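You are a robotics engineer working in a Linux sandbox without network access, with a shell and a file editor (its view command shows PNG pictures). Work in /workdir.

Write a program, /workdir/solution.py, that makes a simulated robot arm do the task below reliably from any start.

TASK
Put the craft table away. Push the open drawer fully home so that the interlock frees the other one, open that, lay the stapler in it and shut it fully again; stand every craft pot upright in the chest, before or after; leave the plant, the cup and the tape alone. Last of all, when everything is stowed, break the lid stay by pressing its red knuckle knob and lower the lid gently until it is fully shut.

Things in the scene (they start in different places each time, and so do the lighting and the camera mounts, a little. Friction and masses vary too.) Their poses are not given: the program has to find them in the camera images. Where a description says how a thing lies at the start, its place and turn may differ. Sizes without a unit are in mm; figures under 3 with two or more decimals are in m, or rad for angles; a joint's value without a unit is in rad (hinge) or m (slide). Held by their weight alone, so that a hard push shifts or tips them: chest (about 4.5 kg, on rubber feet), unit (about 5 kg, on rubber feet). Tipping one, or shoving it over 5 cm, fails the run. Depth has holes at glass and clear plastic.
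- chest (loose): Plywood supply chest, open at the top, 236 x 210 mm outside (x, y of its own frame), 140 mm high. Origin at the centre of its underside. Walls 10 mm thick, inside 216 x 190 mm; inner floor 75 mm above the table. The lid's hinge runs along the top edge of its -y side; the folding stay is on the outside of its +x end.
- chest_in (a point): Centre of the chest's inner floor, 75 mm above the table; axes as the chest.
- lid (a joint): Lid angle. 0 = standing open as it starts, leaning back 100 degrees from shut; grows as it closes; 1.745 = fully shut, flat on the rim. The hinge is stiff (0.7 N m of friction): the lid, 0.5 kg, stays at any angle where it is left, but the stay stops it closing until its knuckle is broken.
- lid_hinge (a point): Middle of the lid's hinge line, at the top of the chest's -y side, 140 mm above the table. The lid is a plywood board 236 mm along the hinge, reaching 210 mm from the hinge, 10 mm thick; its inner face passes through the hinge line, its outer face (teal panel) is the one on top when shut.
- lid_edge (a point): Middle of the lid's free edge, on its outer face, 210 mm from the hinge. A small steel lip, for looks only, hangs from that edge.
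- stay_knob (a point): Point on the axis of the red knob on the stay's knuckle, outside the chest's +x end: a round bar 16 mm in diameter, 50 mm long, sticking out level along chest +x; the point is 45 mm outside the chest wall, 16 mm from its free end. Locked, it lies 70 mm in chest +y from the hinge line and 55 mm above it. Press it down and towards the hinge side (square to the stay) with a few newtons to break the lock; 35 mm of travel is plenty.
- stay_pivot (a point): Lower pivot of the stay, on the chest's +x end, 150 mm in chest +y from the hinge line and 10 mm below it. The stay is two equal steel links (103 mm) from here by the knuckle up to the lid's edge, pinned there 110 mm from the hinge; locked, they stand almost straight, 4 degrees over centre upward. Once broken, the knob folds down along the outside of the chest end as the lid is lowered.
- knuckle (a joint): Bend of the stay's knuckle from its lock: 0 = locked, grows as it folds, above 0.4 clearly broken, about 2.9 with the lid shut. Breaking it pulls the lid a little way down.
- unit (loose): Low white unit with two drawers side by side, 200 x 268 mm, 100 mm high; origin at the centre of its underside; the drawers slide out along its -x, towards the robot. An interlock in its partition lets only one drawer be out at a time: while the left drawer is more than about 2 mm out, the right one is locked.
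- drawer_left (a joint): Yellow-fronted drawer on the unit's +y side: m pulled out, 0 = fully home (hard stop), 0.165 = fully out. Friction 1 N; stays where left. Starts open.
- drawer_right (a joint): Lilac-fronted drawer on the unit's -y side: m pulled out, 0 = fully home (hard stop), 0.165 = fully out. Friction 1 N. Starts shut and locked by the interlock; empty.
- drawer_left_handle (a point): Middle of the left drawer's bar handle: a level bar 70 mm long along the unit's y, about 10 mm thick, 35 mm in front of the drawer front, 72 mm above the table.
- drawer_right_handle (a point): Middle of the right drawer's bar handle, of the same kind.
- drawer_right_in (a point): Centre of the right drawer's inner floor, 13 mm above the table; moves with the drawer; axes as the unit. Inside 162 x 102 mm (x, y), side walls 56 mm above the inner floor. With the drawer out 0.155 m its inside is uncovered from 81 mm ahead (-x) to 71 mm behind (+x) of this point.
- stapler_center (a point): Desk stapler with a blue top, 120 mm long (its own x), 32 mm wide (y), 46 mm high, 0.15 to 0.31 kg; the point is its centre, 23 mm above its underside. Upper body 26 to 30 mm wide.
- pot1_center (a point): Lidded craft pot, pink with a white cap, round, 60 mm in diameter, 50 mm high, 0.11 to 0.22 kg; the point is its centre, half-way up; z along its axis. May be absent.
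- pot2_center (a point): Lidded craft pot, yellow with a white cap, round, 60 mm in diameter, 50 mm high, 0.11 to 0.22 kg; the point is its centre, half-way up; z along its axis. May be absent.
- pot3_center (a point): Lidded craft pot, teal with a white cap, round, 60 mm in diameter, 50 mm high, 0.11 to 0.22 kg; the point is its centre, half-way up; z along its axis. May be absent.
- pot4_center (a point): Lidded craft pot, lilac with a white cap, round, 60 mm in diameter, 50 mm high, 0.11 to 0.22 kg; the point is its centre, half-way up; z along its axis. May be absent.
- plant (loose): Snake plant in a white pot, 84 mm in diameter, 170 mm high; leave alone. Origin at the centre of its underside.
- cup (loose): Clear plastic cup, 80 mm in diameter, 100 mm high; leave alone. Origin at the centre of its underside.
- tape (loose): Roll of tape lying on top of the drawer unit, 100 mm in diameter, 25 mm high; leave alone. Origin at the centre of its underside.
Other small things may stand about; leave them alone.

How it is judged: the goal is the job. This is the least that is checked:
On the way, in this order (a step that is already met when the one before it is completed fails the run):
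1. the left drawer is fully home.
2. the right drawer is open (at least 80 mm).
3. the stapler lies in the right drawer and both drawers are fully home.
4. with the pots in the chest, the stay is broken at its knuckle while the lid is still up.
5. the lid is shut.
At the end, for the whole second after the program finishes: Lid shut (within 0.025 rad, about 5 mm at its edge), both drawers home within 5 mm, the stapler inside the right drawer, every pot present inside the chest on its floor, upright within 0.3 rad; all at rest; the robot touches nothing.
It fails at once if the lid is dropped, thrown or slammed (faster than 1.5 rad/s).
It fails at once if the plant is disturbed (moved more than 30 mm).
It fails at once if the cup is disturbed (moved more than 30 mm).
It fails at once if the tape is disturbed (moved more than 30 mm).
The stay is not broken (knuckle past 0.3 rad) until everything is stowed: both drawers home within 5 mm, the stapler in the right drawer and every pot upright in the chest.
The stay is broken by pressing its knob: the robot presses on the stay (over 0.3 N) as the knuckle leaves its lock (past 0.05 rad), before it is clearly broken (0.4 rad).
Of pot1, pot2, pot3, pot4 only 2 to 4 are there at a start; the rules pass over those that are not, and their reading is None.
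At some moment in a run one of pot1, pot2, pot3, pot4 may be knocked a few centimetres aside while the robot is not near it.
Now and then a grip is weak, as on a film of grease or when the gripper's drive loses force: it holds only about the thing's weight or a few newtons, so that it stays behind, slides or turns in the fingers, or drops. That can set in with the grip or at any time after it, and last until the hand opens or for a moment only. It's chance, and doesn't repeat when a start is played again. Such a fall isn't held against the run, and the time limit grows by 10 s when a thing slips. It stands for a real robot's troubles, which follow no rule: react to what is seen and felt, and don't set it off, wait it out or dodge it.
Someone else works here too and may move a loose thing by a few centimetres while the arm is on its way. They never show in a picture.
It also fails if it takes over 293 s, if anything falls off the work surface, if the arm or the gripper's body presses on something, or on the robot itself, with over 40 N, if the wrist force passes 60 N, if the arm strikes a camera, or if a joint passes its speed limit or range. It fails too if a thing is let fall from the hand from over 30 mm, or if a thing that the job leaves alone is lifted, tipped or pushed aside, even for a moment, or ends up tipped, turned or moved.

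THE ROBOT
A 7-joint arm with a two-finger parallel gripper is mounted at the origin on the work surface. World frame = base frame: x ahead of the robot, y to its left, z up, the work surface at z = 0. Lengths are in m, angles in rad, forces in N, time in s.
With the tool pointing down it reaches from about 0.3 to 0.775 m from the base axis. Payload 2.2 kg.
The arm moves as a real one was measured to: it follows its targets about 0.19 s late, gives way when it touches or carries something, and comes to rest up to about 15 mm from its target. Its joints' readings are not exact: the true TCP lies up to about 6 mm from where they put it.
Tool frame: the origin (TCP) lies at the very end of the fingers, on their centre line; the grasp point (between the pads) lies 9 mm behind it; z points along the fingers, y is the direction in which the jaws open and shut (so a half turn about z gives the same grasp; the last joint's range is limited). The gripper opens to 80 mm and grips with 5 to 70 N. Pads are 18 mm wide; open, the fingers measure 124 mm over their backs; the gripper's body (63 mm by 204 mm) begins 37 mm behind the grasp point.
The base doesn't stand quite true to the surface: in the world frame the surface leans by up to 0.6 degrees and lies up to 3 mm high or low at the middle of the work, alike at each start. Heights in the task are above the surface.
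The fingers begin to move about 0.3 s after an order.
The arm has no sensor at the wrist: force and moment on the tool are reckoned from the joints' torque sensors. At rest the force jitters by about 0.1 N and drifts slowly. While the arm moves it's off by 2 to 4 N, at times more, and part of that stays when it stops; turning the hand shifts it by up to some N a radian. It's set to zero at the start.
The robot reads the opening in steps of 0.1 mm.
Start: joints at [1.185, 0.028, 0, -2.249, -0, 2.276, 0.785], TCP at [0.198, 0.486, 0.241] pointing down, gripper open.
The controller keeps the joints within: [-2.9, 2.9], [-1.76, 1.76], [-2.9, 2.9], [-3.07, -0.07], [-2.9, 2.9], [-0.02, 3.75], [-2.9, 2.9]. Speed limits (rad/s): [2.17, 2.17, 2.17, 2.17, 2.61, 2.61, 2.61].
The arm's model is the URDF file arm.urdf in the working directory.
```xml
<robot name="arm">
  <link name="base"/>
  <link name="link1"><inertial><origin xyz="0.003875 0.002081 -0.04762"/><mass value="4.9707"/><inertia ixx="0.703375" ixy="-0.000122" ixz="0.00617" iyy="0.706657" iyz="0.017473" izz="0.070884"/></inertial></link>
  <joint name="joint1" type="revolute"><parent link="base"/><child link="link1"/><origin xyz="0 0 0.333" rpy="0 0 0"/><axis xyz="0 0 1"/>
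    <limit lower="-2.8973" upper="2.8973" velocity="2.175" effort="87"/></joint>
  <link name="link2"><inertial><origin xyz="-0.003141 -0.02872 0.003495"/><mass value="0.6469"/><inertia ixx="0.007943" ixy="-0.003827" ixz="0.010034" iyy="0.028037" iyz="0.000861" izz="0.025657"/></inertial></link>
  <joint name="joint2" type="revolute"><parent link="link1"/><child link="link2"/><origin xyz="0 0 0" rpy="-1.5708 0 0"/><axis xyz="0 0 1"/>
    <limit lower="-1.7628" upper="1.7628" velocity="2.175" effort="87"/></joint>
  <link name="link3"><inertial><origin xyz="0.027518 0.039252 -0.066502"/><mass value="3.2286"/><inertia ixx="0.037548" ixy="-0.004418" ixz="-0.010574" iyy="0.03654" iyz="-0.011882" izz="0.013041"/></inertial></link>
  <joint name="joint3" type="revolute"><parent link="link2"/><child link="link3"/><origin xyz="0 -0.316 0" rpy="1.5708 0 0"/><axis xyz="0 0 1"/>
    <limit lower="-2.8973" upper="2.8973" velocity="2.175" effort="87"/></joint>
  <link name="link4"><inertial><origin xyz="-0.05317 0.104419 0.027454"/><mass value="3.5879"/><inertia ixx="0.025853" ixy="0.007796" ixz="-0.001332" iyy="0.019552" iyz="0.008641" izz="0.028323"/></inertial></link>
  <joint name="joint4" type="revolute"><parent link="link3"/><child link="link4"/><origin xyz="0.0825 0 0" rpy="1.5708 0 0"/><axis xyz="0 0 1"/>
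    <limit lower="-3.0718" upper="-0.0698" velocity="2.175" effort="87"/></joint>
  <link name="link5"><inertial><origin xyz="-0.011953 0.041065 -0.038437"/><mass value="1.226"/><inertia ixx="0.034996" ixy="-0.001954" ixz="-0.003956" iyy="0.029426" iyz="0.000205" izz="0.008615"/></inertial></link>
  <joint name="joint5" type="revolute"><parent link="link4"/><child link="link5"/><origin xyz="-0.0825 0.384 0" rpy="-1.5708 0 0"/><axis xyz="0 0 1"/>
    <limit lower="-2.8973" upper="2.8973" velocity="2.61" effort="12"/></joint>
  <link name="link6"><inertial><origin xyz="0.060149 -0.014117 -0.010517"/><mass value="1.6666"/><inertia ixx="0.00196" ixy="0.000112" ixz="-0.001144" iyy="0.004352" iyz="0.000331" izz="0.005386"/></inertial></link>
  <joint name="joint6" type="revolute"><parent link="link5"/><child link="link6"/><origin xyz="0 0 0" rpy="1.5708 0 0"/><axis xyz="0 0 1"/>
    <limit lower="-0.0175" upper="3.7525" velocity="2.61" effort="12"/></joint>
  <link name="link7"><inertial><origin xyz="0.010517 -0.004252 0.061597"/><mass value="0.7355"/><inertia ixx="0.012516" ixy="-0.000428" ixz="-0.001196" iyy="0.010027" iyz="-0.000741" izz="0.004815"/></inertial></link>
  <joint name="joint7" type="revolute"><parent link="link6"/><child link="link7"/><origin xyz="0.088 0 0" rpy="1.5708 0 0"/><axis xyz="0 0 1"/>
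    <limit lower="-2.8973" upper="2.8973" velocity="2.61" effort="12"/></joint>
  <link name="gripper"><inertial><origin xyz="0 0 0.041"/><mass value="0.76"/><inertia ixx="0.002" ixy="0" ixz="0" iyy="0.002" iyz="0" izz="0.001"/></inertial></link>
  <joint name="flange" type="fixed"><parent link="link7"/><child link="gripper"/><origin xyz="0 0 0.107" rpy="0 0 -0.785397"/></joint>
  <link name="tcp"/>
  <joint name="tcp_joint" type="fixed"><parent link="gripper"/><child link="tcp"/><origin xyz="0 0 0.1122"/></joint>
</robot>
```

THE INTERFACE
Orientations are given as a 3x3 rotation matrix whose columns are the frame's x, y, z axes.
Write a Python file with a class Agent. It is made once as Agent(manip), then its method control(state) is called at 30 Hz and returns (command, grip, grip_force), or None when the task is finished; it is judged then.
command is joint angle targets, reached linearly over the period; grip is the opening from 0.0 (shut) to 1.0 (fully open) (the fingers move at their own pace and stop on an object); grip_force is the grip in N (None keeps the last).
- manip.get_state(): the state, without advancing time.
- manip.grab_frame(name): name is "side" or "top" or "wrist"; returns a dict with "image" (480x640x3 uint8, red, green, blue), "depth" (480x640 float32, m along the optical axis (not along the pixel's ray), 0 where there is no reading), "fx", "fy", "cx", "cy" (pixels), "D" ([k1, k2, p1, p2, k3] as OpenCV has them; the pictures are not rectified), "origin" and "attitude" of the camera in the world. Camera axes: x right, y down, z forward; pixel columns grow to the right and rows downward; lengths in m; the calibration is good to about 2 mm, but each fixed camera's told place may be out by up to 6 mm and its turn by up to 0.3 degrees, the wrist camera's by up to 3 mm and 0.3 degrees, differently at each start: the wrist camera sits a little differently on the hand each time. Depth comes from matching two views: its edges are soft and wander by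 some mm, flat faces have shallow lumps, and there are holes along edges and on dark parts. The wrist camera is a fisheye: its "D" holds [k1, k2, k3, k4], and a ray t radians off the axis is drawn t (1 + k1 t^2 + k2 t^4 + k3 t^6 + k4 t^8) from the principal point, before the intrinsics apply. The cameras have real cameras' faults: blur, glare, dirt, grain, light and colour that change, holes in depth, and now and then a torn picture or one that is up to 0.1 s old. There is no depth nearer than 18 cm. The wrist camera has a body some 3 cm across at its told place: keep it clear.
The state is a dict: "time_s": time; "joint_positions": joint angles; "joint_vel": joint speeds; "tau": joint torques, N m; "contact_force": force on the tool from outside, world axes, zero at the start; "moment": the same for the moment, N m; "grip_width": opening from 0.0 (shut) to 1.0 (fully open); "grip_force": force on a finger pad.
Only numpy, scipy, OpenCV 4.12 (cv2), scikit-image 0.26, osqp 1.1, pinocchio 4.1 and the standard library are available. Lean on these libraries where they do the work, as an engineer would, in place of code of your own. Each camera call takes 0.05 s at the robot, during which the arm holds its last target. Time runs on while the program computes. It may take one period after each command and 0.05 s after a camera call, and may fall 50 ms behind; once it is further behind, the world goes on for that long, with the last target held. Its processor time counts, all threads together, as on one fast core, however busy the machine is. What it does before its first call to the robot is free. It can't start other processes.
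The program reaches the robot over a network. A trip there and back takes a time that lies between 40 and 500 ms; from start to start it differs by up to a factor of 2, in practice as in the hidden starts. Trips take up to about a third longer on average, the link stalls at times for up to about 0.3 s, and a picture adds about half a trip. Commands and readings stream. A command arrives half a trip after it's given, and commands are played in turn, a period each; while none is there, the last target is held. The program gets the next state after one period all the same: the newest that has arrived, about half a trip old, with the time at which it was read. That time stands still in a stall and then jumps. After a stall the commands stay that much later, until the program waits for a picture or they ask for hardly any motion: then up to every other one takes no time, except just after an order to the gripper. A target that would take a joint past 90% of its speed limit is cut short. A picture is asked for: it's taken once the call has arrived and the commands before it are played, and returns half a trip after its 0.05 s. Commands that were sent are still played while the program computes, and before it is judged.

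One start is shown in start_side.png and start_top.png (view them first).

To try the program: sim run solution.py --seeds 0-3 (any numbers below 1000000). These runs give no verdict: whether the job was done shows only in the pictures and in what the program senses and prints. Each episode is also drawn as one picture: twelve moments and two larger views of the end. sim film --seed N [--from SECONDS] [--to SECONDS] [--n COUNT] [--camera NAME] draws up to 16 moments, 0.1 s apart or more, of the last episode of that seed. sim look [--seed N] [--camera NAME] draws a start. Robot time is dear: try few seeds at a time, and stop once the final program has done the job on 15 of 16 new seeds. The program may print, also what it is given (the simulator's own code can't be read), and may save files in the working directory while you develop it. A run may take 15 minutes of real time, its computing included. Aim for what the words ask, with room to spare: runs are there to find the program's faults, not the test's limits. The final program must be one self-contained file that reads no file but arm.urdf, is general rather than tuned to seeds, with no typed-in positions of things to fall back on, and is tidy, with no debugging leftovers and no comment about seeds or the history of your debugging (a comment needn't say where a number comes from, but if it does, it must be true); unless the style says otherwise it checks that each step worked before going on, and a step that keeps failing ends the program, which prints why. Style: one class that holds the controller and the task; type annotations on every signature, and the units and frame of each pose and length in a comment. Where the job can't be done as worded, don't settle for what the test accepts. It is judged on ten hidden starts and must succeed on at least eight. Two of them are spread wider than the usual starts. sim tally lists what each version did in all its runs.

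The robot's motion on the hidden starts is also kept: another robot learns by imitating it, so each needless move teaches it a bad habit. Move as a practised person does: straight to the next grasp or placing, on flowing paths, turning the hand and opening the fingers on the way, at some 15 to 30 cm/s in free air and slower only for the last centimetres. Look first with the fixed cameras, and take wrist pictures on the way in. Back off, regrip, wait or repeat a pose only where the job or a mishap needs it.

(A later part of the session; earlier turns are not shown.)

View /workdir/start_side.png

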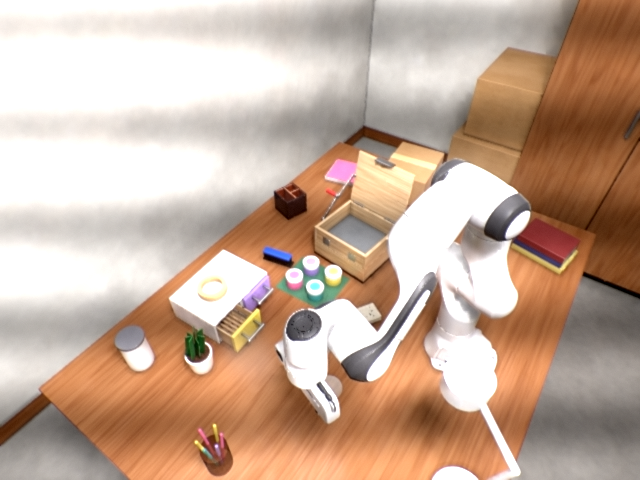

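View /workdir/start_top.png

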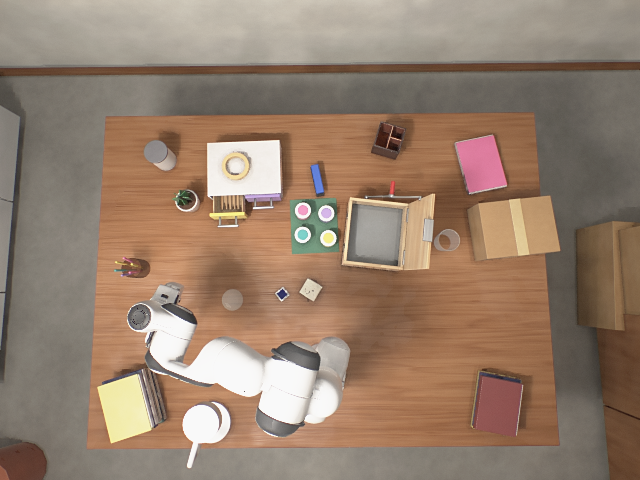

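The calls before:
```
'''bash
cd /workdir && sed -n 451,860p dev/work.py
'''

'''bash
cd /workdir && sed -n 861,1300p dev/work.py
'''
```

```text
            return None
        except TimeoutError as error:
            print(f"Giving up: {error}")
            return None
        self.sliding = np.clip(self.sliding + (joints - self.joints) / 0.003, -1, 1)
        self.joints = joints
        return joints + self.lead() - JOINT_ZERO, self.grip / OPEN, self.grip_force

    def measured(self) -> Array:
        """The pose that the joint readings give."""
        pin.framesForwardKinematics(self.model, self.data, self.state["joint_positions"] + JOINT_ZERO)
        frame = self.data.oMf[self.tcp]
        x, y, z = frame.translation
        yaw, pitch, roll = Rotation.from_matrix(frame.rotation * [1, -1, -1]).as_euler("ZYX")
        yaw += 2 * np.pi * round((self.goal[3] - yaw) / (2 * np.pi))
        return np.array([x, y, z - self.surface @ (x, y, 1), yaw, -pitch, roll])

    def solve(self, pose: Array) -> Array:
        """Joint angles for `pose`, next to the last ones and with the elbow kept upright.

        Where the elbow can fold or stretch no further, the hand leans so that the TCP stays true.
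        """
        position = pose[:3] + [0, 0, self.surface @ (pose[0], pose[1], 1)]
        rotation = attitude(pose)
        q = self.joints
        for _ in range(2):
            jacobian = pin.computeFrameJacobian(self.model, self.data, q, self.tcp, pin.LOCAL_WORLD_ALIGNED)
            frame = pin.updateFramePlacement(self.model, self.data, self.tcp)
            error = np.r_[position - frame.translation, pin.log3(rotation @ frame.rotation.T)]
            preset = -0.04 * q[2] * np.eye(7)[2]
            step = preset + damped_solve(jacobian, error - jacobian @ preset)
            if not ELBOW_RANGE[0] <= q[3] + step[3] <= ELBOW_RANGE[1]:
                preset[3] = np.clip(q[3] + step[3], *ELBOW_RANGE) - q[3]
                weights = np.repeat([1.0, 0.04], 3)
                others = weights[:, None] * jacobian * [1, 1, 0, 0, 1, 1, 1]
                step = preset + damped_solve(others, weights * (error - jacobian @ preset))
            q = q + step
        if np.linalg.norm(error[:3]) > 0.02:
            raise TimeoutError(f"the point {pose[:3].round(2)} is out of reach")
        step = q - self.joints
        step /= max(1.0, (abs(step) / (0.8 * PERIOD * self.model.velocityLimit)).max())
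        return np.clip(self.joints + step, self.model.lowerPositionLimit + 0.04,
                       self.model.upperPositionLimit - 0.04)

    def lead(self) -> Array:
        """How far the targets must lead the joints for the springs to overcome friction and load."""
        jacobian = pin.computeFrameJacobian(self.model, self.data, self.joints, self.flange, pin.LOCAL_WORLD_ALIGNED)
        stiffness = jacobian.T @ FLANGE_STIFFNESS @ jacobian + JOINT_STIFFNESS
        return np.linalg.solve(stiffness, JOINT_FRICTION * self.sliding + LOAD * jacobian[2])

    def width(self) -> float:
        """The measured opening of the fingers."""
        return self.state["grip_width"] * OPEN

    def move(self, waypoints: list[Array], speed: float = FAST, blend: float = 0.07,
             slow_end: float = 0.0, grip: Optional[float] = None, limit: float = 20.0) -> Steps:
        """Flows through the waypoints (poses), setting the fingers to `grip` once under way.

        Fails if the force on the hand grows by `limit` or the thing in it is lost.
        """
        start, force = self.goal, np.array(self.state["contact_force"])
        pressed = 0
        for pose in trajectory([start] + waypoints, speed, blend, slow_end):
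            self.goal = pose
            if grip is not None and np.linalg.norm(pose[:3] - start[:3]) > 0.04:
                self.grip = grip
            yield
            self.check_hold()
            drift = 4.0 * np.linalg.norm(pose[3:] - start[3:])  # of the reading as the hand turns
            now = np.array(self.state["contact_force"])
            grown = np.linalg.norm(now - force) > limit + drift and np.linalg.norm(now) > np.linalg.norm(force)
            pressed = pressed + self.fresh if grown else 0
            if pressed >= 2:
                self.goal = self.measured()
                raise RuntimeError("the hand met something")
        if grip is not None:
            self.grip = grip

    def check_hold(self) -> None:
        """Fails if the fingers have closed on where the held thing was."""
        if self.held and self.width() < 0.6 * self.held:
            self.held, self.lost, self.dropped = 0.0, self.measured()[:2], True
            raise RuntimeError("it slipped from the fingers")

    def settle(self, within: float = 0.0) -> Steps:
        """Waits until the hand is `within` that distance of its goal, or has stopped short."""
        trail = []
        while np.linalg.norm((self.measured() - self.goal)[:3]) > within:
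            if self.fresh:
                trail.append(self.measured()[:3])
            if len(trail) > 45 or len(trail) > 8 and np.linalg.norm(trail[-1] - trail[-4]) < 8e-4:
                return
            yield
            self.check_hold()

    def grasp(self, pose: Array, narrowest: float, widest: float,
              meanwhile: Optional[Callable[[], None]] = None) -> Steps:
        """Goes in along the fingers to `pose` and grips a thing whose width must lie in that range."""
        yield from self.release(self.grip, self.grip - 0.01)
        yield from self.move([backed_off(pose, 0.08), pose], slow_end=0.012, limit=12.0)
        yield from self.settle(0.012)
        if self.measured()[2] - pose[2] > 0.012:
            raise RuntimeError("a finger landed on something")
        self.grip, self.grip_force = 0.0, FIRM
        yield
        if meanwhile:
            meanwhile()
        widths = []
        while len(widths) < 60:
            yield
            if self.fresh:
                widths.append(self.width())
            if len(widths) > 2 and self.state["grip_force"] > 1 and widths[-3] - widths[-1] < 5e-4:
                break
        if not narrowest < self.width() < widest:
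            yield from self.release(OPEN, min(self.width() + 0.003, OPEN - 0.002))
            raise RuntimeError("the grasp missed")
        self.held, self.blocked = self.width(), None
        self.note('held', self.held, self.state['grip_force'], self.measured() - pose)

    def release(self, width: float, enough: float) -> Steps:
        """Opens the fingers to `width` and waits until they are `enough` apart."""
        self.grip, self.held = width, 0.0
        for _ in range(90):
            if self.width() > enough:
                return
            yield
        raise RuntimeError("the fingers do not open")

    def set_down(self, above: Array, pose: Array) -> Generator[None, None, bool]:
        """Lowers the held thing by way of `above` to `pose` and lets go; True if it sat as expected."""
        self.blocked = pose
        yield from self.move([above, pose], FAST, 0.04, 0.015, limit=12.0)
        yield from self.settle(0.009)
        self.note('down', pose, self.measured() - pose)
        as_expected = self.measured()[2] < pose[2] + 0.012
        if not as_expected:
            self.grip_force = LIGHT
            yield from self.settle(0.009)
            yield from self.settle(0.009)
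            self.grip_force = FIRM
            if self.measured()[2] > pose[2] + 0.025:
                raise RuntimeError("something is in the way below")
        yield from self.release(min(self.width() + 0.011, OPEN), self.width() + 0.003)
        return as_expected

    def push_to_stop(self, lead_in: list[Array], stop: Array, direction: Array) -> Steps:
        """Moves on past the pose `stop` along `direction` (table frame) until it is held back there."""
        force = np.array(self.state["contact_force"])
        for beyond in (0.013, 0.022):
            goal = stop + np.r_[beyond * direction, 0, 0, 0]
            yield from self.move(lead_in + [goal], PUSH_SPEED, 0.03, 0.015, limit=18.0)
            yield from self.settle()
            behind = (self.goal - self.measured())[:3] @ direction
            resistance = (force - self.state["contact_force"]) @ direction
            self.note('push', behind, resistance, self.measured() - stop)
            if behind > 0.006 and behind + resistance / TCP_STIFFNESS > 0.014:
                if behind - beyond > 0.008:
                    raise RuntimeError("it stopped short")
                return
            lead_in = []
        raise RuntimeError("no stop was felt")

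    def note(self, *a: Any) -> None:
        pass

    # ------------------------------------------------------------- perception

    def look(self, camera: str) -> View:
        """Takes a depth picture, rectifies it and refers it to the work surface that it shows."""
        frame = self.manip.grab_frame(camera)
        wrist = camera == "wrist"
        if camera not in self.lenses:
            raw = np.array([[frame["fx"], 0, frame["cx"]], [0, frame["fy"], frame["cy"]], [0, 0, 1]])
            pinhole = raw @ np.diag([0.8, 0.8, 1]) if wrist else raw
            rectify = cv2.fisheye.initUndistortRectifyMap if wrist else cv2.initUndistortRectifyMap
            maps = rectify(raw, np.array(frame["D"]), np.eye(3), pinhole, (640, 480), cv2.CV_32FC1)
            pixels = np.dstack([*np.meshgrid(np.arange(640), np.arange(480)), np.ones((480, 640))])
            rays = (pixels @ np.linalg.inv(pinhole).T).astype(np.float32)
            self.lenses[camera] = pinhole, np.dstack(maps), rays
        pinhole, lookup, rays = self.lenses[camera]
        depth = cv2.remap(cv2.medianBlur(frame["depth"], 3), lookup, None, cv2.INTER_NEAREST)
        depth[depth <= 0] = np.nan
        rotation, origin = np.array(frame["attitude"]), np.array(frame["origin"])
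        if wrist:  # its told pose rests on the joint readings
            turn = Rotation.from_rotvec(JOINT_ZERO[6] * attitude(self.goal)[:, 2]).as_matrix()
            rotation, origin = turn @ rotation, self.goal[:3] + turn @ (origin - self.goal[:3])
        points = cv2.transform(rays * depth[..., None], np.c_[rotation, origin])
        noise = 0.0045 if wrist else 0.016

        sample = points[::6, ::6].reshape(-1, 3)
        sample = sample[(abs(sample[:, 2]) < 0.03) & (box_distance(sample, *WORK[:2], *WORK_HALF) < 0.1)]
        surface = self.surface
        if len(sample) > 200:
            basis = np.c_[sample[:, :2], np.ones(len(sample))]
            surface = surface + [0, 0, np.percentile(sample[:, 2] - basis @ surface, 35)]
            for gate in (1.5, 1.0, 0.7):
                misfit = sample[:, 2] - basis @ surface
                flat = abs(misfit) < gate * noise
                normal = basis[flat].T @ basis[flat] + np.diag([0.1, 0.1, 1e-6])
                surface = surface + np.linalg.solve(normal, basis[flat].T @ misfit[flat])
        points[..., 2] -= points[..., 0] * surface[0] + points[..., 1] * surface[1] + surface[2]
        to_world = np.eye(4)
        to_world[2] = surface[0], surface[1], 1, surface[2]
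        if wrist:
            self.goal = self.goal - np.eye(6)[2] * ((surface - self.surface) @ (*self.goal[:2], 1))
            self.surface, self.seen_from = surface, self.goal
        return {"points": points, "heights": points[..., 2].copy(), "noise": noise,
                "colours": cv2.remap(frame["image"], lookup, None, cv2.INTER_NEAREST),
                "projection": pinhole @ np.c_[rotation.T, -rotation.T @ origin] @ to_world}

    def survey(self) -> Steps:
        """Finds everything with the fixed cameras."""
        views = [self.look("top"), self.look("side")]
        places = []
        for name, shape, turn, cell, least in (("unit", [UNIT_TOP], 0.75, 0.008, 0.55),
                                               ("chest", CHEST, 0.75, 0.008, 0.35),
                                               ("stapler", STAPLER, np.pi / 2, 0.005, 0.45)):
            rough, score = locate(views, shape, WORK, WORK_HALF, turn, cell)
            self.note(name, rough, score)
            if score < least:
                raise RuntimeError(f"the {name} is not to be seen")
            places.append(locate(views, shape, rough, (0.012, 0.012), 0.09, 0.003)[0])
        self.unit, self.chest, self.stapler = places
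        half_out = np.r_[to_table(self.unit, (-DRAWER_TRAVEL / 2, 0)), self.unit[2]]
        drawer, _ = locate(views, drawer_shape((LEFT, 0.0)), half_out, (DRAWER_TRAVEL / 2, 0.006), 0, 0.003)
        self.left_out = -to_own(self.unit, drawer[:2])[0]
        self.pots = find_pots(views, 0.0, WORK, WORK_HALF, [], 0.004)
        self.pot_count = len(self.pots)
        self.note('survey', self.unit, self.chest, self.stapler, self.left_out, self.pots)

        top = views[0]
        self.clutter = top["points"][self.unexplained(top) & (top["heights"] > 0.03)]
        yield

    def unexplained(self, view: View) -> Array:
        """Marks the pixels that show none of table, unit, chest, upright pots and waiting stapler."""
        points, height, margin = view["points"], view["heights"] - 1.3 * view["noise"], 1.3 * view["noise"]
        unit, chest = to_own(self.unit, points), to_own(self.chest, points)
        known = (box_distance(unit, *UNIT_TOP[1][0]) < margin) & (height < UNIT_TOP[0])
        for y, out in ((LEFT, self.left_out), (RIGHT, self.right_out)):
            drawer = box_distance(unit, -0.126 - out / 2, y, 0.026 + out / 2, 0.063) < margin
            if y == RIGHT and out == DRAWER_TRAVEL:
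                drawer &= (box_distance(unit, *DRAWER_INSIDE) > -margin) | (height < DRAWER_FLOOR)
            known |= drawer & (height < 0.092)
        hollow = (box_distance(chest, *CHEST_INSIDE) < -margin) & (height > CHEST_FLOOR)
        known |= (box_distance(chest, *CHEST_OUTSIDE) < margin) & (height < CHEST_RIM) & ~hollow
        lid_or_stay = np.minimum(box_distance(chest, 0, -0.128, 0.118, 0.028), box_distance(chest, 0.15, -0.04, 0.032, 0.1))
        known |= (lid_or_stay < margin) & (height > 0.1)
        for own, floor, pots in ((points, 0.0, self.pots), (chest, CHEST_FLOOR, self.stowed)):
            for x, y in pots:
                known |= (np.hypot(own[..., 0] - x, own[..., 1] - y) < POT_RADIUS + margin) & (height < floor + POT_HEIGHT)
        if self.stapler_waits:
            known |= (box_distance(to_own(self.stapler, points), 0, 0, 0.064, 0.016) < margin) & (height < STAPLER_HEIGHT)
        return ~known & (height > 0.005) & (height < 0.2) & (box_distance(points, *WORK[:2], *WORK_HALF) < 0.05)

    def strays(self, view: View) -> list[Array]:
        """Points (table frame) of each unexplained thing that was not there at first, nearest first."""
        wrist = view["noise"] < 0.01
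        mask = self.unexplained(view).astype(np.uint8)
        mask = cv2.morphologyEx(mask, cv2.MORPH_OPEN, np.ones((5, 5) if wrist else (3, 3)))
        count, labels = cv2.connectedComponents(mask)
        sizes = np.bincount(labels.ravel())
        things = [view["points"][labels == k] for k in range(1, count) if sizes[k] > (700 if wrist else 60)]
        things = [points for points in things if np.percentile(points[:, 2], 90) > 0.029
                  and (np.linalg.norm(self.clutter[:, :2] - points[:, :2].mean(axis=0), axis=1) < 0.025).sum() < 10]
        return sorted(things, key=lambda points: np.linalg.norm(points[:, :2].mean(axis=0) - self.lost))

    def search(self) -> bool:
        """Looks for the lost thing with the fixed cameras; True if they show where it may be."""
        for camera in ("top", "side"):
            for points in self.strays(self.look(camera)):
                middle = np.median(points, axis=0).astype(float)
                in_the_open = min(box_distance(to_own(self.chest, middle), *CHEST_OUTSIDE),
                                  box_distance(to_own(self.unit, middle), *UNIT_TOP[1][0])) > 0.025
                self.note('search', camera, len(points), middle, in_the_open)
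                if in_the_open and middle[2] < 0.07 and np.linalg.norm(middle[:2] - self.lost) > 0.03:
                    self.lost = middle[:2]
                    return True
        return False

    def see_pots(self, view: View) -> None:
        """Brings the list of pots on the table up to date from a wrist view."""
        self.pots = find_pots([view], 0.0, (*self.goal[:2], 0), (0.2, 0.2), self.pots, 0.003)
        self.note('pots', self.pots)

    def see_unit(self, view: View, shape: Shape) -> None:
        """Corrects the unit's place from a wrist view."""
        place, score = track(view, shape, self.unit, 0.1, 0.002)
        self.note('unit', place, score)
        if score < 0.15:
            raise RuntimeError("the unit is not where it was")
        self.unit = place

    def see_drawer(self, view: View, y: float, out: float) -> float:
        """How far the drawer at `y` (unit frame), last `out`, is out now; corrects the unit's place."""
        guess = np.r_[to_table(self.unit, (HANDLE_X - out, y)), self.unit[2]]
        handle, score = track(view, drawer_shape((0.0, HANDLE_X)), guess, 0.1, 0.0015)
        self.note('handle', handle, score)
        if score < 0.35:
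            raise RuntimeError("its handle is not to be seen")
        self.unit = np.r_[to_table(handle, (out - HANDLE_X, -y)), handle[2]]
        self.see_unit(view, [UNIT_TOP] + drawer_shape((-y, 0.0)))
        return max(0.0, HANDLE_X - to_own(self.unit, handle[:2])[0])

    def see_stapler(self, view: View) -> bool:
        """Corrects the stapler's place from a wrist view, however it lies; False if it is not in it."""
        place, score = track(view, STAPLER, self.stapler, 0.6, 0.0015)
        self.note('stapler', place, score)
        if score > 0.65:
            self.stapler, self.stapler_top = place, (STAPLER_HEIGHT, 0.0)
            return True
        self.lost = self.stapler[:2]
        for points in self.strays(view):
            (x, y), sides, angle = cv2.minAreaRect(points[:, :2].copy())
            self.note('stray', x, y, sides, angle)
            if max(sides) > 0.08 and min(sides) < 0.07:
                place = np.array([x, y, np.radians(angle) + (sides[1] > sides[0]) * np.pi / 2])
                along = to_own(place, points)[:, 0]
                rear, front = (np.percentile(points[abs(along - at) < 0.015, 2], 90) for at in (-0.025, 0.025))
                self.stapler, self.stapler_top = place, ((front + rear) / 2, np.arctan2(front - rear, 0.05))
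                return True
        return False

    def see_chest(self, view: View) -> None:
        """Corrects the chest's place, and those of the pots in it, from a wrist view."""
        place, score = track(view, CHEST, self.chest, 0.1, 0.0025)
        self.note('chest', place, score)
        if score < 0.15:
            raise RuntimeError("the chest is not where it was")
        self.chest = place
        self.see_stowed(view, place)

    def see_stowed(self, view: View, chest: Array) -> None:
        """Brings the list of pots in the chest up to date from a view that has it at that place."""
        known = [to_table(chest, pot) for pot in self.stowed]
        found = find_pots([view], CHEST_FLOOR, chest, (0.085, 0.072), known, 0.003)
        self.stowed = [to_own(chest, pot) for pot in found]
        self.note('stowed', self.stowed)

    def glance_at_chest(self) -> None:
        """Sees from above whether the pots in the chest are still where they were put."""
        if self.stowed:
            view = self.look("top")
            place, score = locate([view], CHEST, self.chest, (0.05, 0.05), 0.05, 0.004)
            self.note('glance', place, score)
            if score > 0.25:
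                self.see_stowed(view, place)

    def obstacles(self, pots: list[Array]) -> Array:
        """Points (table frame) on the furniture, the clutter, these pots and the waiting stapler."""
        points = [self.clutter, outline(unit_shape(self.right_out), self.unit), to_table(self.chest, self.chest_edges)]
        points += [outline(pot_shape(0.0), (*pot, 0)) for pot in pots]
        if self.stapler_waits:
            points.append(outline([(STAPLER_HEIGHT, [(0, 0, 0.064, 0.016)], 0.0)], self.stapler))
        return np.vstack(points)

    # ------------------------------------------------------------------- task

    def task(self) -> Steps:
        """The whole job."""
        yield from self.attempt("finding the things", self.survey)
        yield from self.attempt("shutting the left drawer", self.shut_left_drawer)
        yield from self.stow_pots(self.pots_before_drawer)
        yield from self.attempt("opening the right drawer", self.open_right_drawer)
        yield from self.attempt("stowing the stapler", self.stow_stapler)
        yield from self.attempt("shutting the right drawer", self.shut_right_drawer)
        yield from self.attempt("filling the chest", self.fill_chest)
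        yield from self.attempt("breaking the stay", self.break_stay)
        yield from self.attempt("lowering the lid", self.lower_lid)
        print("The table is put away.")

    def attempt(self, name: str, step: Callable[[], Steps]) -> Steps:
        """Carries out a step, again if it goes wrong, and ends the program if it keeps doing so."""
        for _ in range(TRIES):
            self.note('STEP', name)
            try:
                yield from step()
                return
            except RuntimeError as error:
                print(f"{self.state['time_s']:.1f} s, {name}: {error}")
        raise TimeoutError(f"{name} went wrong {TRIES} times")

    def lifted(self, towards: Array) -> Array:
        """The goal drawn back along the fingers, as far up as the way to the pose `towards` needs."""
        line = np.linspace(self.goal[:2], towards[:2], 20)
        near_chest = box_distance(to_own(self.chest, line), *CHEST_OUTSIDE).min() < 0.05
        height = (0.18 if near_chest else 0.14) + (0.03 if self.held else 0.0)
        rise = max(0.0, min(height, towards[2]) - self.goal[2])
        pose = backed_off(self.goal, min(rise, 0.12))
        return at_height(pose, self.goal[2] + rise)

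    def look_from(self, pose: Array, grip: Optional[float] = None,
                  via: Sequence[Array] = ()) -> Generator[None, None, View]:
        """Lifts clear, swings over and takes a wrist picture on the way down through `pose`.

        From close by it goes straight there.
        """
        self.unit_felt = False
        way = [self.lifted(pose), *via, backed_off(pose, 0.03), pose]
        close_by = np.linalg.norm(((pose - self.goal) * METRIC)[[0, 1, 3, 4, 5]]) < 0.03
        yield from self.move([pose] if close_by else way, grip=grip)
        for _ in range(2):
            yield
        return self.look("wrist")

    def look_for_lost(self) -> Generator[None, None, View]:
        """Takes a wrist picture of where a thing has gone astray."""
        from_chest = to_own(self.chest, self.lost)
        if box_distance(from_chest, *CHEST_OUTSIDE) < 0:
```

```text
            return (yield from self.look_from(pose_at(self.chest, (0.0, -0.025, 0.28), np.pi / 2), OPEN))
        if from_chest[1] < (-0.04 if from_chest[0] < 0 else 0.0):
            raise TimeoutError("a dropped thing lies too near the lid and the stay to be fetched")
        radius = np.linalg.norm(self.lost)
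        point = self.lost * np.clip(radius, *REACH) / radius
        yaws = reachable_yaws(point, self.goal[3], 0.4)
        poses = [np.array([*point, 0.23, yaw, 0, 0]) for yaw in yaws]
        pose = roomiest(poses, abs(yaws - self.goal[3]), OPEN, self.obstacles([]))
        return (yield from self.look_from(pose, OPEN))

    # ---------------------------------------------------------------- drawers

    def shut_left_drawer(self) -> Steps:
        """Pushes the left drawer home by its handle, with the fingers shut."""
        seen_from_above = self.unit
        view = yield from self.look_from(pose_at(self.unit, (HANDLE_X - self.left_out + 0.01, LEFT - 0.02, 0.215)), 0.0)
        self.left_out = self.see_drawer(view, LEFT, self.left_out)
        self.see_pots(view)
        camera_offset = (self.unit - seen_from_above)[:2]
        if np.linalg.norm(camera_offset) < 0.02:
            self.clutter = self.clutter + np.r_[camera_offset, 0]

        # The hand pushes off the middle, and leans if need be, to keep from what stands beside the unit.
        stroke = self.left_out + 0.025
        passed = to_own(self.unit, self.clutter)
        passed[:, 0] += np.clip(PUSH_X - passed[:, 0], 0, stroke)
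        leans = np.linspace(0, 0.2, 3)
        stops = [pose_at(self.unit, (PUSH_X, LEFT - 0.02 - 0.03 * lean, HANDLE_Z)) + lean * np.eye(6)[5] for lean in leans]
        stop = roomiest(stops, leans, 0.0, to_table(self.unit, passed))
        inward = transform(self.unit)[:, 0]
        start = stop - np.r_[stroke * inward, 0, 0, 0]
        try:
            yield from self.push_to_stop([at_height(start, 0.13), start], stop, inward)
        finally:
            short = (stop - self.measured())[:3] @ inward
            self.left_out = float(np.clip(short, 0, self.left_out))
            self.goal = self.measured() - np.r_[0.004 * inward, 0, 0, 0]
        self.left_out, self.unit_felt = 0.0, abs(short) < 0.005
        self.handle_error = -short if self.unit_felt else 0.0

    def pots_before_drawer(self) -> list[Array]:
        """The pots that the right drawer would run into."""
        swept = (-0.126 - DRAWER_TRAVEL / 2, RIGHT, 0.026 + DRAWER_TRAVEL / 2, 0.063)
        return [pot for pot in self.pots if box_distance(to_own(self.unit, pot), *swept) < POT_RADIUS + 0.008]

    def open_right_drawer(self) -> Steps:
        """Hooks the shut fingers behind the right handle and draws the drawer out to its stop."""
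        way = [at_height(self.goal, 0.125)] if self.unit_felt else []
        self.unit_felt = False
        if not way:
            view = yield from self.look_from(pose_at(self.unit, (HOOK_X - self.right_out, RIGHT, 0.205)), 0.0)
            self.right_out = self.see_drawer(view, RIGHT, self.right_out)
        hook = pose_at(self.unit, (HOOK_X + self.handle_error - self.right_out, RIGHT, HANDLE_Z))
        yield from self.move(way + [at_height(hook, 0.135), hook], FAST, 0.03, 0.02)
        yield from self.settle(0.008)
        height = self.measured()[2]
        self.note('hook', self.measured() - hook)
        if height > HANDLE_Z + 0.01:
            if not way:
                self.handle_error += 0.003 if height < 0.085 else -0.003  # on the bar, or on the front
            raise RuntimeError("the fingers did not get behind the handle")
        stop = pose_at(self.unit, (PULL_X + self.handle_error - DRAWER_TRAVEL, RIGHT, HANDLE_Z))
        outward = -transform(self.unit)[:, 0]
        try:
            yield from self.push_to_stop([], stop, outward)
        finally:
            self.goal = self.measured() - np.r_[0.003 * outward, 0, 0, 0]
            short = (stop - self.goal)[:3] @ outward
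            if short > 0.01:
                self.right_out = max(0.0, DRAWER_TRAVEL - short)
        self.right_out = DRAWER_TRAVEL

    def stapler_grasp(self) -> Array:
        """A grasp pose across the stapler, leant and shifted aside as little as its neighbours allow."""
        top, slope = self.stapler_top
        poses = []
        for yaw in reachable_yaws(self.stapler, self.stapler[2], np.pi):
            pitch = np.clip(slope, -0.5, 0.5) * np.cos(yaw - self.stapler[2])
            for roll in np.linspace(-0.45, 0.45, 19):
                point = (0, -0.02 * roll, max(top - STAPLER_HEIGHT + STAPLER_GRASP, 0.012))
                poses.append(np.r_[to_table((*self.stapler[:2], yaw), point), yaw, pitch, roll])
        costs = [4 * abs(pose[5]) + abs(pose[3] - self.unit[2]) for pose in poses]
        return roomiest(poses, costs, STAPLER_OPENING, self.obstacles(self.pots))

    def stapler_is_stowed(self) -> bool:
        """Whether the stapler, as last seen, lies flat inside the open drawer."""
        top, slope = self.stapler_top
        ends = to_own(self.unit, to_table(self.stapler, [(-0.05, 0), (0.05, 0)]))
        return top < 0.066 and abs(slope) < 0.12 and box_distance(ends, *DRAWER_INSIDE).max() < 0

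    def stow_stapler(self) -> Steps:
        """Picks the stapler up, from wherever it has got to, and lays it in the open drawer."""
        self.stapler_waits = False
        if self.held and self.blocked is not None:  # it sits badly in the hand: back onto the table
            back = self.stapler_grasp()
            yield from self.move([self.lifted(at_height(back, 0.2)), at_height(back, 0.2)])
            yield from self.set_down(backed_off(back, 0.1), back)
        if not self.held:
            if self.lost is None:
                view = yield from self.look_from(backed_off(self.stapler_grasp(), 0.14), STAPLER_OPENING)
            else:
                view = yield from self.look_for_lost()
                self.stapler = np.r_[self.lost, self.stapler[2]]
            self.see_pots(view)
            if not self.see_stapler(view):
                raise RuntimeError("it lies somewhere else" if self.search() else "it is nowhere to be seen")
            self.lost = None
            if self.stapler_is_stowed():
                return
            grasp = self.stapler_grasp()
            self.note('grasp', grasp)
            yield from self.grasp(grasp, 0.02, 0.055)
        down = pose_at(self.unit, (DRAWER_INSIDE[0] - 0.004, RIGHT, DRAWER_FLOOR + STAPLER_GRASP))
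        beside_unit = to_own(self.unit, self.goal[:2])[0] > -0.1
        round_corner = [pose_at(self.unit, (-0.15, -0.18, 0.19))] if beside_unit else []
        self.see_unit((yield from self.look_from(at_height(down, 0.21), via=round_corner)), unit_shape(DRAWER_TRAVEL))
        down = pose_at(self.unit, (DRAWER_INSIDE[0] - 0.004, RIGHT, DRAWER_FLOOR + STAPLER_GRASP))
        if not (yield from self.set_down(at_height(down, 0.13), down)):
            self.lost = down[:2]
            raise RuntimeError("it may not lie flat")

    def shut_right_drawer(self) -> Steps:
        """Pushes the right drawer home by its handle; after a jam it first sees to the stapler."""
        if self.right_out < DRAWER_TRAVEL:
            yield from self.open_right_drawer()
            self.lost = to_table(self.unit, DRAWER_INSIDE[:2])
            yield from self.attempt("stowing the stapler", self.stow_stapler)
        stop = pose_at(self.unit, (PUSH_X + self.handle_error, RIGHT, HANDLE_Z))
        inward = transform(self.unit)[:, 0]
        start = stop - np.r_[(DRAWER_TRAVEL + 0.02) * inward, 0, 0, 0]
        way = [at_height(self.goal, max(self.goal[2], 0.135)), at_height(start, 0.135), start]
        yield from self.move(way, blend=0.045, grip=0.0)
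        try:
            yield from self.push_to_stop([], stop, inward)
        finally:
            self.right_out = float(np.clip((stop - self.measured())[:3] @ inward, 0, DRAWER_TRAVEL))
            self.goal = stop - np.r_[(self.right_out + 0.004) * inward, 0, 0, 0]
        if self.right_out > 0.004:
            raise RuntimeError("it is not fully home")
        self.right_out = 0.0

    # ------------------------------------------------------------------- pots

    def stow_pots(self, choose: Callable[[], list[Array]]) -> Steps:
        """Stands the pots that `choose` lists in the chest, and any that goes astray meanwhile."""
        for _ in range(5 * TRIES):
            if self.lost is not None:
                yield from self.attempt("recovering a pot", self.recover_pot)
            elif choose():
                yield from self.attempt("stowing a pot", lambda: self.stow_pot(choose))
            else:
                return
        raise TimeoutError("the pots cannot be got upright into the chest")

    def pot_grasp(self, pot: Array, wanted_yaw: float) -> Array:
        """A grasp pose with room on the pot at [x, y] (table frame), turned little from a yaw."""
        yaws = reachable_yaws(pot, wanted_yaw, 0.1)
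        poses = [np.array([*pot, POT_GRASP, yaw, 0, 0]) for yaw in yaws]
        others = [other for other in self.pots if other is not pot]
        return roomiest(poses, 0.5 * abs(yaws - wanted_yaw), OPEN, self.obstacles(others))

    def free_spot(self) -> Array:
        """Where the next pot goes: [x, y, yaw of the hand], chest frame; a usual spot if one is free."""
        xy, yaw, room = self.spots[:, :2], self.spots[:, 2], np.minimum(self.spots[:, 3], 0.008)
        for pot in self.stowed:
            dx, dy = (pot - xy).T
            seen_from_hand = np.c_[dx * np.cos(yaw) + dy * np.sin(yaw), dy * np.cos(yaw) - dx * np.sin(yaw)]
            to_fingers = box_distance(seen_from_hand, 0, 0, FINGER, POT_RADIUS + 0.015) - POT_RADIUS
            room = np.min([room, to_fingers, np.hypot(dx, dy) - 2 * POT_RADIUS], axis=0)
        unusual = [np.linalg.norm(xy - spot[:2], axis=1) + 0.02 * abs(yaw - spot[2]) + 0.012 * rank
                   for rank, spot in enumerate(SPOTS)]
        return self.spots[np.argmin(np.min(unusual, axis=0) - 50 * room), :3]

    def stow_pot(self, choose: Callable[[], list[Array]]) -> Steps:
        """Stands the nearest of the pots that `choose` lists in the chest, unless one has gone astray."""
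        if self.lost is not None or not (self.held or choose()):
            return
        if not self.held:
            yield from self.pick_pot(min(choose(), key=lambda pot: np.linalg.norm(pot - self.goal[:2])))
        # The picture is taken from where the camera, which is ahead of the pot, sees the far wall.
        x, y, yaw = self.free_spot()
        ahead, aside = to_own((0, 0, yaw), (x, y))
        overview = to_table((0, 0, yaw), (np.clip(ahead, 0.012, 0.03), aside, 0.24))
        self.see_chest((yield from self.look_from(pose_at(self.chest, overview, yaw))))
        x, y, yaw = self.free_spot()
        down = pose_at(self.chest, (x, y, CHEST_FLOOR + POT_GRASP), yaw)
        if self.blocked is not None and np.linalg.norm((down - self.blocked)[:2]) < 0.008:
            self.lost = down[:2]  # it is put down outside, which lets the top camera see into the chest
            raise RuntimeError("what is in the way cannot be seen")
        if (yield from self.set_down(at_height(down, 0.195), down)):
            self.stowed.append(np.array([x, y]))
        else:
            self.lost = down[:2]

    def pick_pot(self, pot: Array) -> Steps:
        """Takes hold of the upright pot last seen at [x, y] (table frame)."""
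        if self.goal is not self.seen_from or self.grip < OPEN or np.linalg.norm(pot - self.goal[:2]) > 0.06:
            wanted_yaw = self.chest[2] + self.free_spot()[2]
            self.see_pots((yield from self.look_from(at_height(self.pot_grasp(pot, wanted_yaw), 0.17), OPEN)))
        near = [other for other in self.pots if np.linalg.norm(other - pot) < 0.08]
        if not near:
            self.lost = pot
            raise RuntimeError("it is not where it was")
        pot = min(near, key=lambda other: np.linalg.norm(other - pot))
        grasp = self.pot_grasp(pot, self.goal[3])
        self.note('grasp', grasp)
        yield from self.grasp(grasp, 0.0565, 0.063, self.glance_at_chest)
        self.pots = [other for other in self.pots if other is not pot]

    def recover_pot(self) -> Steps:
        """Looks where a pot went astray, and turns it a stage towards upright if it has fallen over."""
        if self.held:
            yield from self.lay_pot(0.0, 0.0)
        view = yield from self.look_for_lost()
        self.see_pots(view)
        self.see_stowed(view, self.chest)
        up = np.array([0, 0, 1.0])
        self.pots = [pot for pot in self.pots if cap_direction(view, np.r_[pot, POT_HEIGHT / 2], up)[2] > 0]
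        self.stowed = [pot for pot in self.stowed
                       if cap_direction(view, to_table(self.chest, np.r_[pot, CHEST_FLOOR + POT_HEIGHT / 2]), up)[2] > 0]
        for points in self.strays(view):
            centre, axis, misfit = fit_pot(points)
            cap = cap_direction(view, centre, axis)
            self.note('fallen', len(points), centre, cap, misfit)
            if misfit > 0.003:
                continue
            if cap[2] < 0.98 or min(abs(centre[2] - POT_HEIGHT / 2 - floor) for floor in (0, CHEST_FLOOR)) > 0.008:
                yield from self.right_pot(centre, cap)
                return
            if centre[2] < CHEST_FLOOR:
                self.pots.append(centre[:2])
            else:
                self.stowed.append(to_own(self.chest, centre[:2]))
        if len(self.pots) + len(self.stowed) < self.pot_count:
            if self.search():
                return
            if self.dropped:
                raise RuntimeError("a pot is nowhere to be seen")
            self.pot_count -= 1  # the fixed cameras took something else for a pot
        self.lost = None

    def right_pot(self, centre: Array, cap: Array) -> Steps:
        """Grips a fallen pot from above and lays it down turned; both vectors are in the table frame.

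        Gripped across, it is swung about the jaws. Where there is only room to grip its flat ends it
        is just moved into the open, and where there is no room at all it is first dragged out.
        """
        self.lost, opening = centre[:2], 0.07
        tilt, heading = np.arccos(cap[2]), np.arctan2(cap[1], cap[0])
        yaws = reachable_yaws(centre, heading, np.pi / 16)
        askew = abs(np.sin(yaws - heading)) * np.sin(tilt)  # 0 across the pot, 1 on its flat ends
        fitting = (askew < 0.4) | (askew > 0.92)
        costs = np.minimum(5 * askew, 1 + 25 * (1 - askew)) + 0.2 * abs(yaws - self.goal[3])
        poses = [np.array([*centre[:2], centre[2] - 0.002, yaw, 0, 0]) for yaw in yaws[fitting]]
        stowed = [outline(pot_shape(CHEST_FLOOR), (*to_table(self.chest, pot), 0)) for pot in self.stowed]
        obstacles = np.vstack([self.obstacles(self.pots), *stowed])
        grasp = roomiest(poses, 0.5 * costs[fitting], opening, obstacles)
        self.note('grasp', grasp, clearance(grasp, opening, obstacles))
        if clearance(grasp, opening, obstacles) < 0.002:
            yield from self.drag_pot(centre + [0, 0, pot_half_height(tilt)], obstacles)
            return
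        self.grip = opening
        yield from self.grasp(grasp, 0.045, opening - 0.002)
        ahead, aside = to_own((0, 0, grasp[3]), cap[:2])
        if abs(aside) > 0.7:
            yield from self.lay_pot(0.0, tilt)
        else:
            swing = (np.arctan2(ahead, cap[2]) + 2.6) % (2 * np.pi) - 2.6  # upside down counts as positive
            pitch = float(np.clip(swing, *POT_TURN))
            yield from self.lay_pot(pitch, abs(swing - pitch))

    def drag_pot(self, top: Array, obstacles: Array) -> Steps:
        """Presses on a pot's top and slides it away from the obstacles, all in the table frame."""
        angles = np.linspace(0, 2 * np.pi, 24, endpoint=False)
        shifts = 0.035 * np.c_[np.cos(angles), np.sin(angles), 0 * angles]
        tall = obstacles[obstacles[:, 2] > top[2] - 0.03]
        shift = max(shifts, key=lambda shift: (np.linalg.norm((tall - top - shift)[:, :2], axis=1) - 0.25 * tall[:, 2]).min())
        yaws = reachable_yaws(top, self.goal[3], 0.2)
        poses = [np.array([*(top - 0.15 * shift), yaw, 0, 0]) for yaw in yaws]
        press = roomiest(poses, 0.3 * abs(yaws - self.goal[3]), 0.0, tall[tall[:, 2] > top[2] + 0.003])
        press = at_height(press, top[2] - 0.006)
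        self.note('drag', press, shift)
        self.grip = 0.0
        yield from self.move([at_height(press, top[2] + 0.09), press], slow_end=0.03)
        yield from self.settle()
        yield from self.move([press + np.r_[1.2 * shift, 0, 0, 0]], SLOW)
        yield from self.settle()
        self.lost = (top + shift)[:2]

    def lay_pot(self, pitch: float, tilt: float) -> Steps:
        """Sets the held pot down in the open with the hand at `pitch`, which leaves the pot at `tilt`.

        A pitched hand points towards the base or sideways, where the wrist has no singularity.
        """
        obstacles = self.obstacles(self.pots)
        yaws = np.linspace(1.3, 3.1, 7) if pitch > 0.3 else np.linspace(-0.9, 1.8, 10)  # from the bearing
        poses, costs = [], []
        for radius, bearing in itertools.product(np.linspace(0.37, 0.47, 5), np.linspace(-0.4, 0.7, 19)):
            point = radius * np.array([np.cos(bearing), np.sin(bearing)])
            room = min(np.linalg.norm(obstacles[:, :2] - point, axis=1).min(),
                       box_distance(to_own(self.chest, point), *CHEST_OUTSIDE))
            for yaw in yaws if room > 0.05 else []:
                pose = np.array([*point, pot_half_height(tilt) - 0.002, bearing + yaw, pitch, 0])
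                wrist = backed_off(pose, 0.22)[:3] + [0, 0, 0.05]
                cramped = np.linalg.norm(obstacles - wrist, axis=1).min() < 0.13
                poses.append(pose)
                costs.append(3 * cramped + 0.2 * abs(pose[3] - self.goal[3]) + 3 * abs(bearing) - 30 * min(room, 0.11))
        if not poses:
            raise RuntimeError("there is no room to lay it down")
        down = roomiest(poses, costs, OPEN, obstacles)
        self.lost = down[:2]
        yield from self.move([self.lifted(at_height(down, 0.21)), at_height(down, 0.2) * [1, 1, 1, 1, 0.5, 0]])
        yield from self.set_down(at_height(down, 0.12), down)
        yield from self.release(OPEN, OPEN - 0.005)

    def fill_chest(self) -> Steps:
        """Stows the remaining pots and makes sure that all of them stand in the chest."""
        yield from self.stow_pots(lambda: self.pots)
        self.see_chest((yield from self.look_from(pose_at(self.chest, (0.05, -0.02, 0.26), np.pi / 2), 0.0)))
        if len(self.stowed) < len(SPOTS) and not self.table_checked:
            self.table_checked = True
            self.pots = find_pots([self.look("top")], 0.0, WORK, WORK_HALF, [], 0.004)
            if self.pots:
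                raise RuntimeError("a pot is still on the table")
        if len(self.stowed) < self.pot_count:
            self.lost = self.chest[:2]
            raise RuntimeError("a pot is missing")

    # ------------------------------------------------------------ stay and lid

    def break_stay(self) -> Steps:
        """Presses the knob with the shut fingertips along its arc about the lower pivot."""
        locked = np.arctan2(KNOB[2] - STAY_PIVOT[2], STAY_PIVOT[1] - KNOB[1])  # slope of the lower link

        def pressing(travel: float) -> Array:
            """The pose that holds the knob `travel` along its arc."""
            slope = locked - travel / STAY_LINK
            knob = STAY_PIVOT + STAY_LINK * np.array([0, -np.cos(slope), np.sin(slope)])
            return backed_off(pose_at(self.chest, knob, np.pi / 2, -0.5), KNOB_RADIUS)

        way = [backed_off(pressing(0.0), 0.05), pressing(0.0), pressing(0.02), pressing(0.043)]
        yield from self.move(way, FAST, 0.03, 0.04)
        yield from self.settle(0.014)
        self.note('pressed', self.measured() - self.goal)
        yield from self.move([backed_off(self.goal, 0.07), pose_at(self.chest, (0.12, -0.02, 0.33), np.pi / 2)])
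        yield
        view = self.look("wrist")
        self.see_chest(view)
        points = to_own(self.chest, view["points"][::2, ::2].reshape(-1, 3))
        knob = points[(box_distance(points, KNOB[0], KNOB[1], 0.014, 0.045) < 0) & (points[:, 2] > 0.1)]
        self.note('knob', len(knob), np.percentile(knob[:, 2], 80) if len(knob) else 0)
        if len(knob) < 20 or np.percentile(knob[:, 2], 80) > KNOB[2] + KNOB_RADIUS - 0.018:
            raise RuntimeError("the knuckle is not seen to be broken")

    def lower_lid(self) -> Steps:
        """Reaches over the lid and leads it down with the fingertips on its outer face."""

        def leading(opening: float) -> Array:
            """The pose that touches the lid when it is that far open."""
            return pose_at(self.chest, lid_point(opening, 0.187, LID_THICKNESS) - [0, FINGER, 0], np.pi / 2)

        behind = leading(self.lid + 0.06)
        over = max(behind[2] + 0.06, self.goal[2])
        rising = at_height(0.7 * self.goal + 0.3 * behind, over)
        yield from self.move([rising, at_height(behind, over), behind], blend=0.035)
        arc = [leading(opening) for opening in np.arange(self.lid, 0.08, -0.1)]
        yield from self.move(arc + [backed_off(leading(0.0), -0.007)], LID_SPEED, 0.03, 0.015, limit=14.0)
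        yield from self.settle()
        self.note('shut', self.measured() - leading(0.0), self.state['contact_force'])
        self.lid = 0.1
        yield from self.move([pose_at(self.chest, (0, 0.03, 0.27), np.pi / 2)])
        yield from self.settle(0.02)
        points = to_own(self.chest, self.look("wrist")["points"][::2, ::2].reshape(-1, 3))
        edge = points[(box_distance(points, 0, 0.08, 0.1, 0.012) < 0) & (points[:, 2] > 0.1)]
        self.note('lid', len(edge), np.median(edge[:, 2]))
        if len(edge) < 20 or np.median(edge[:, 2]) > CHEST_RIM + LID_THICKNESS + 0.003:
            raise RuntimeError("the lid is not seen to be shut")
```

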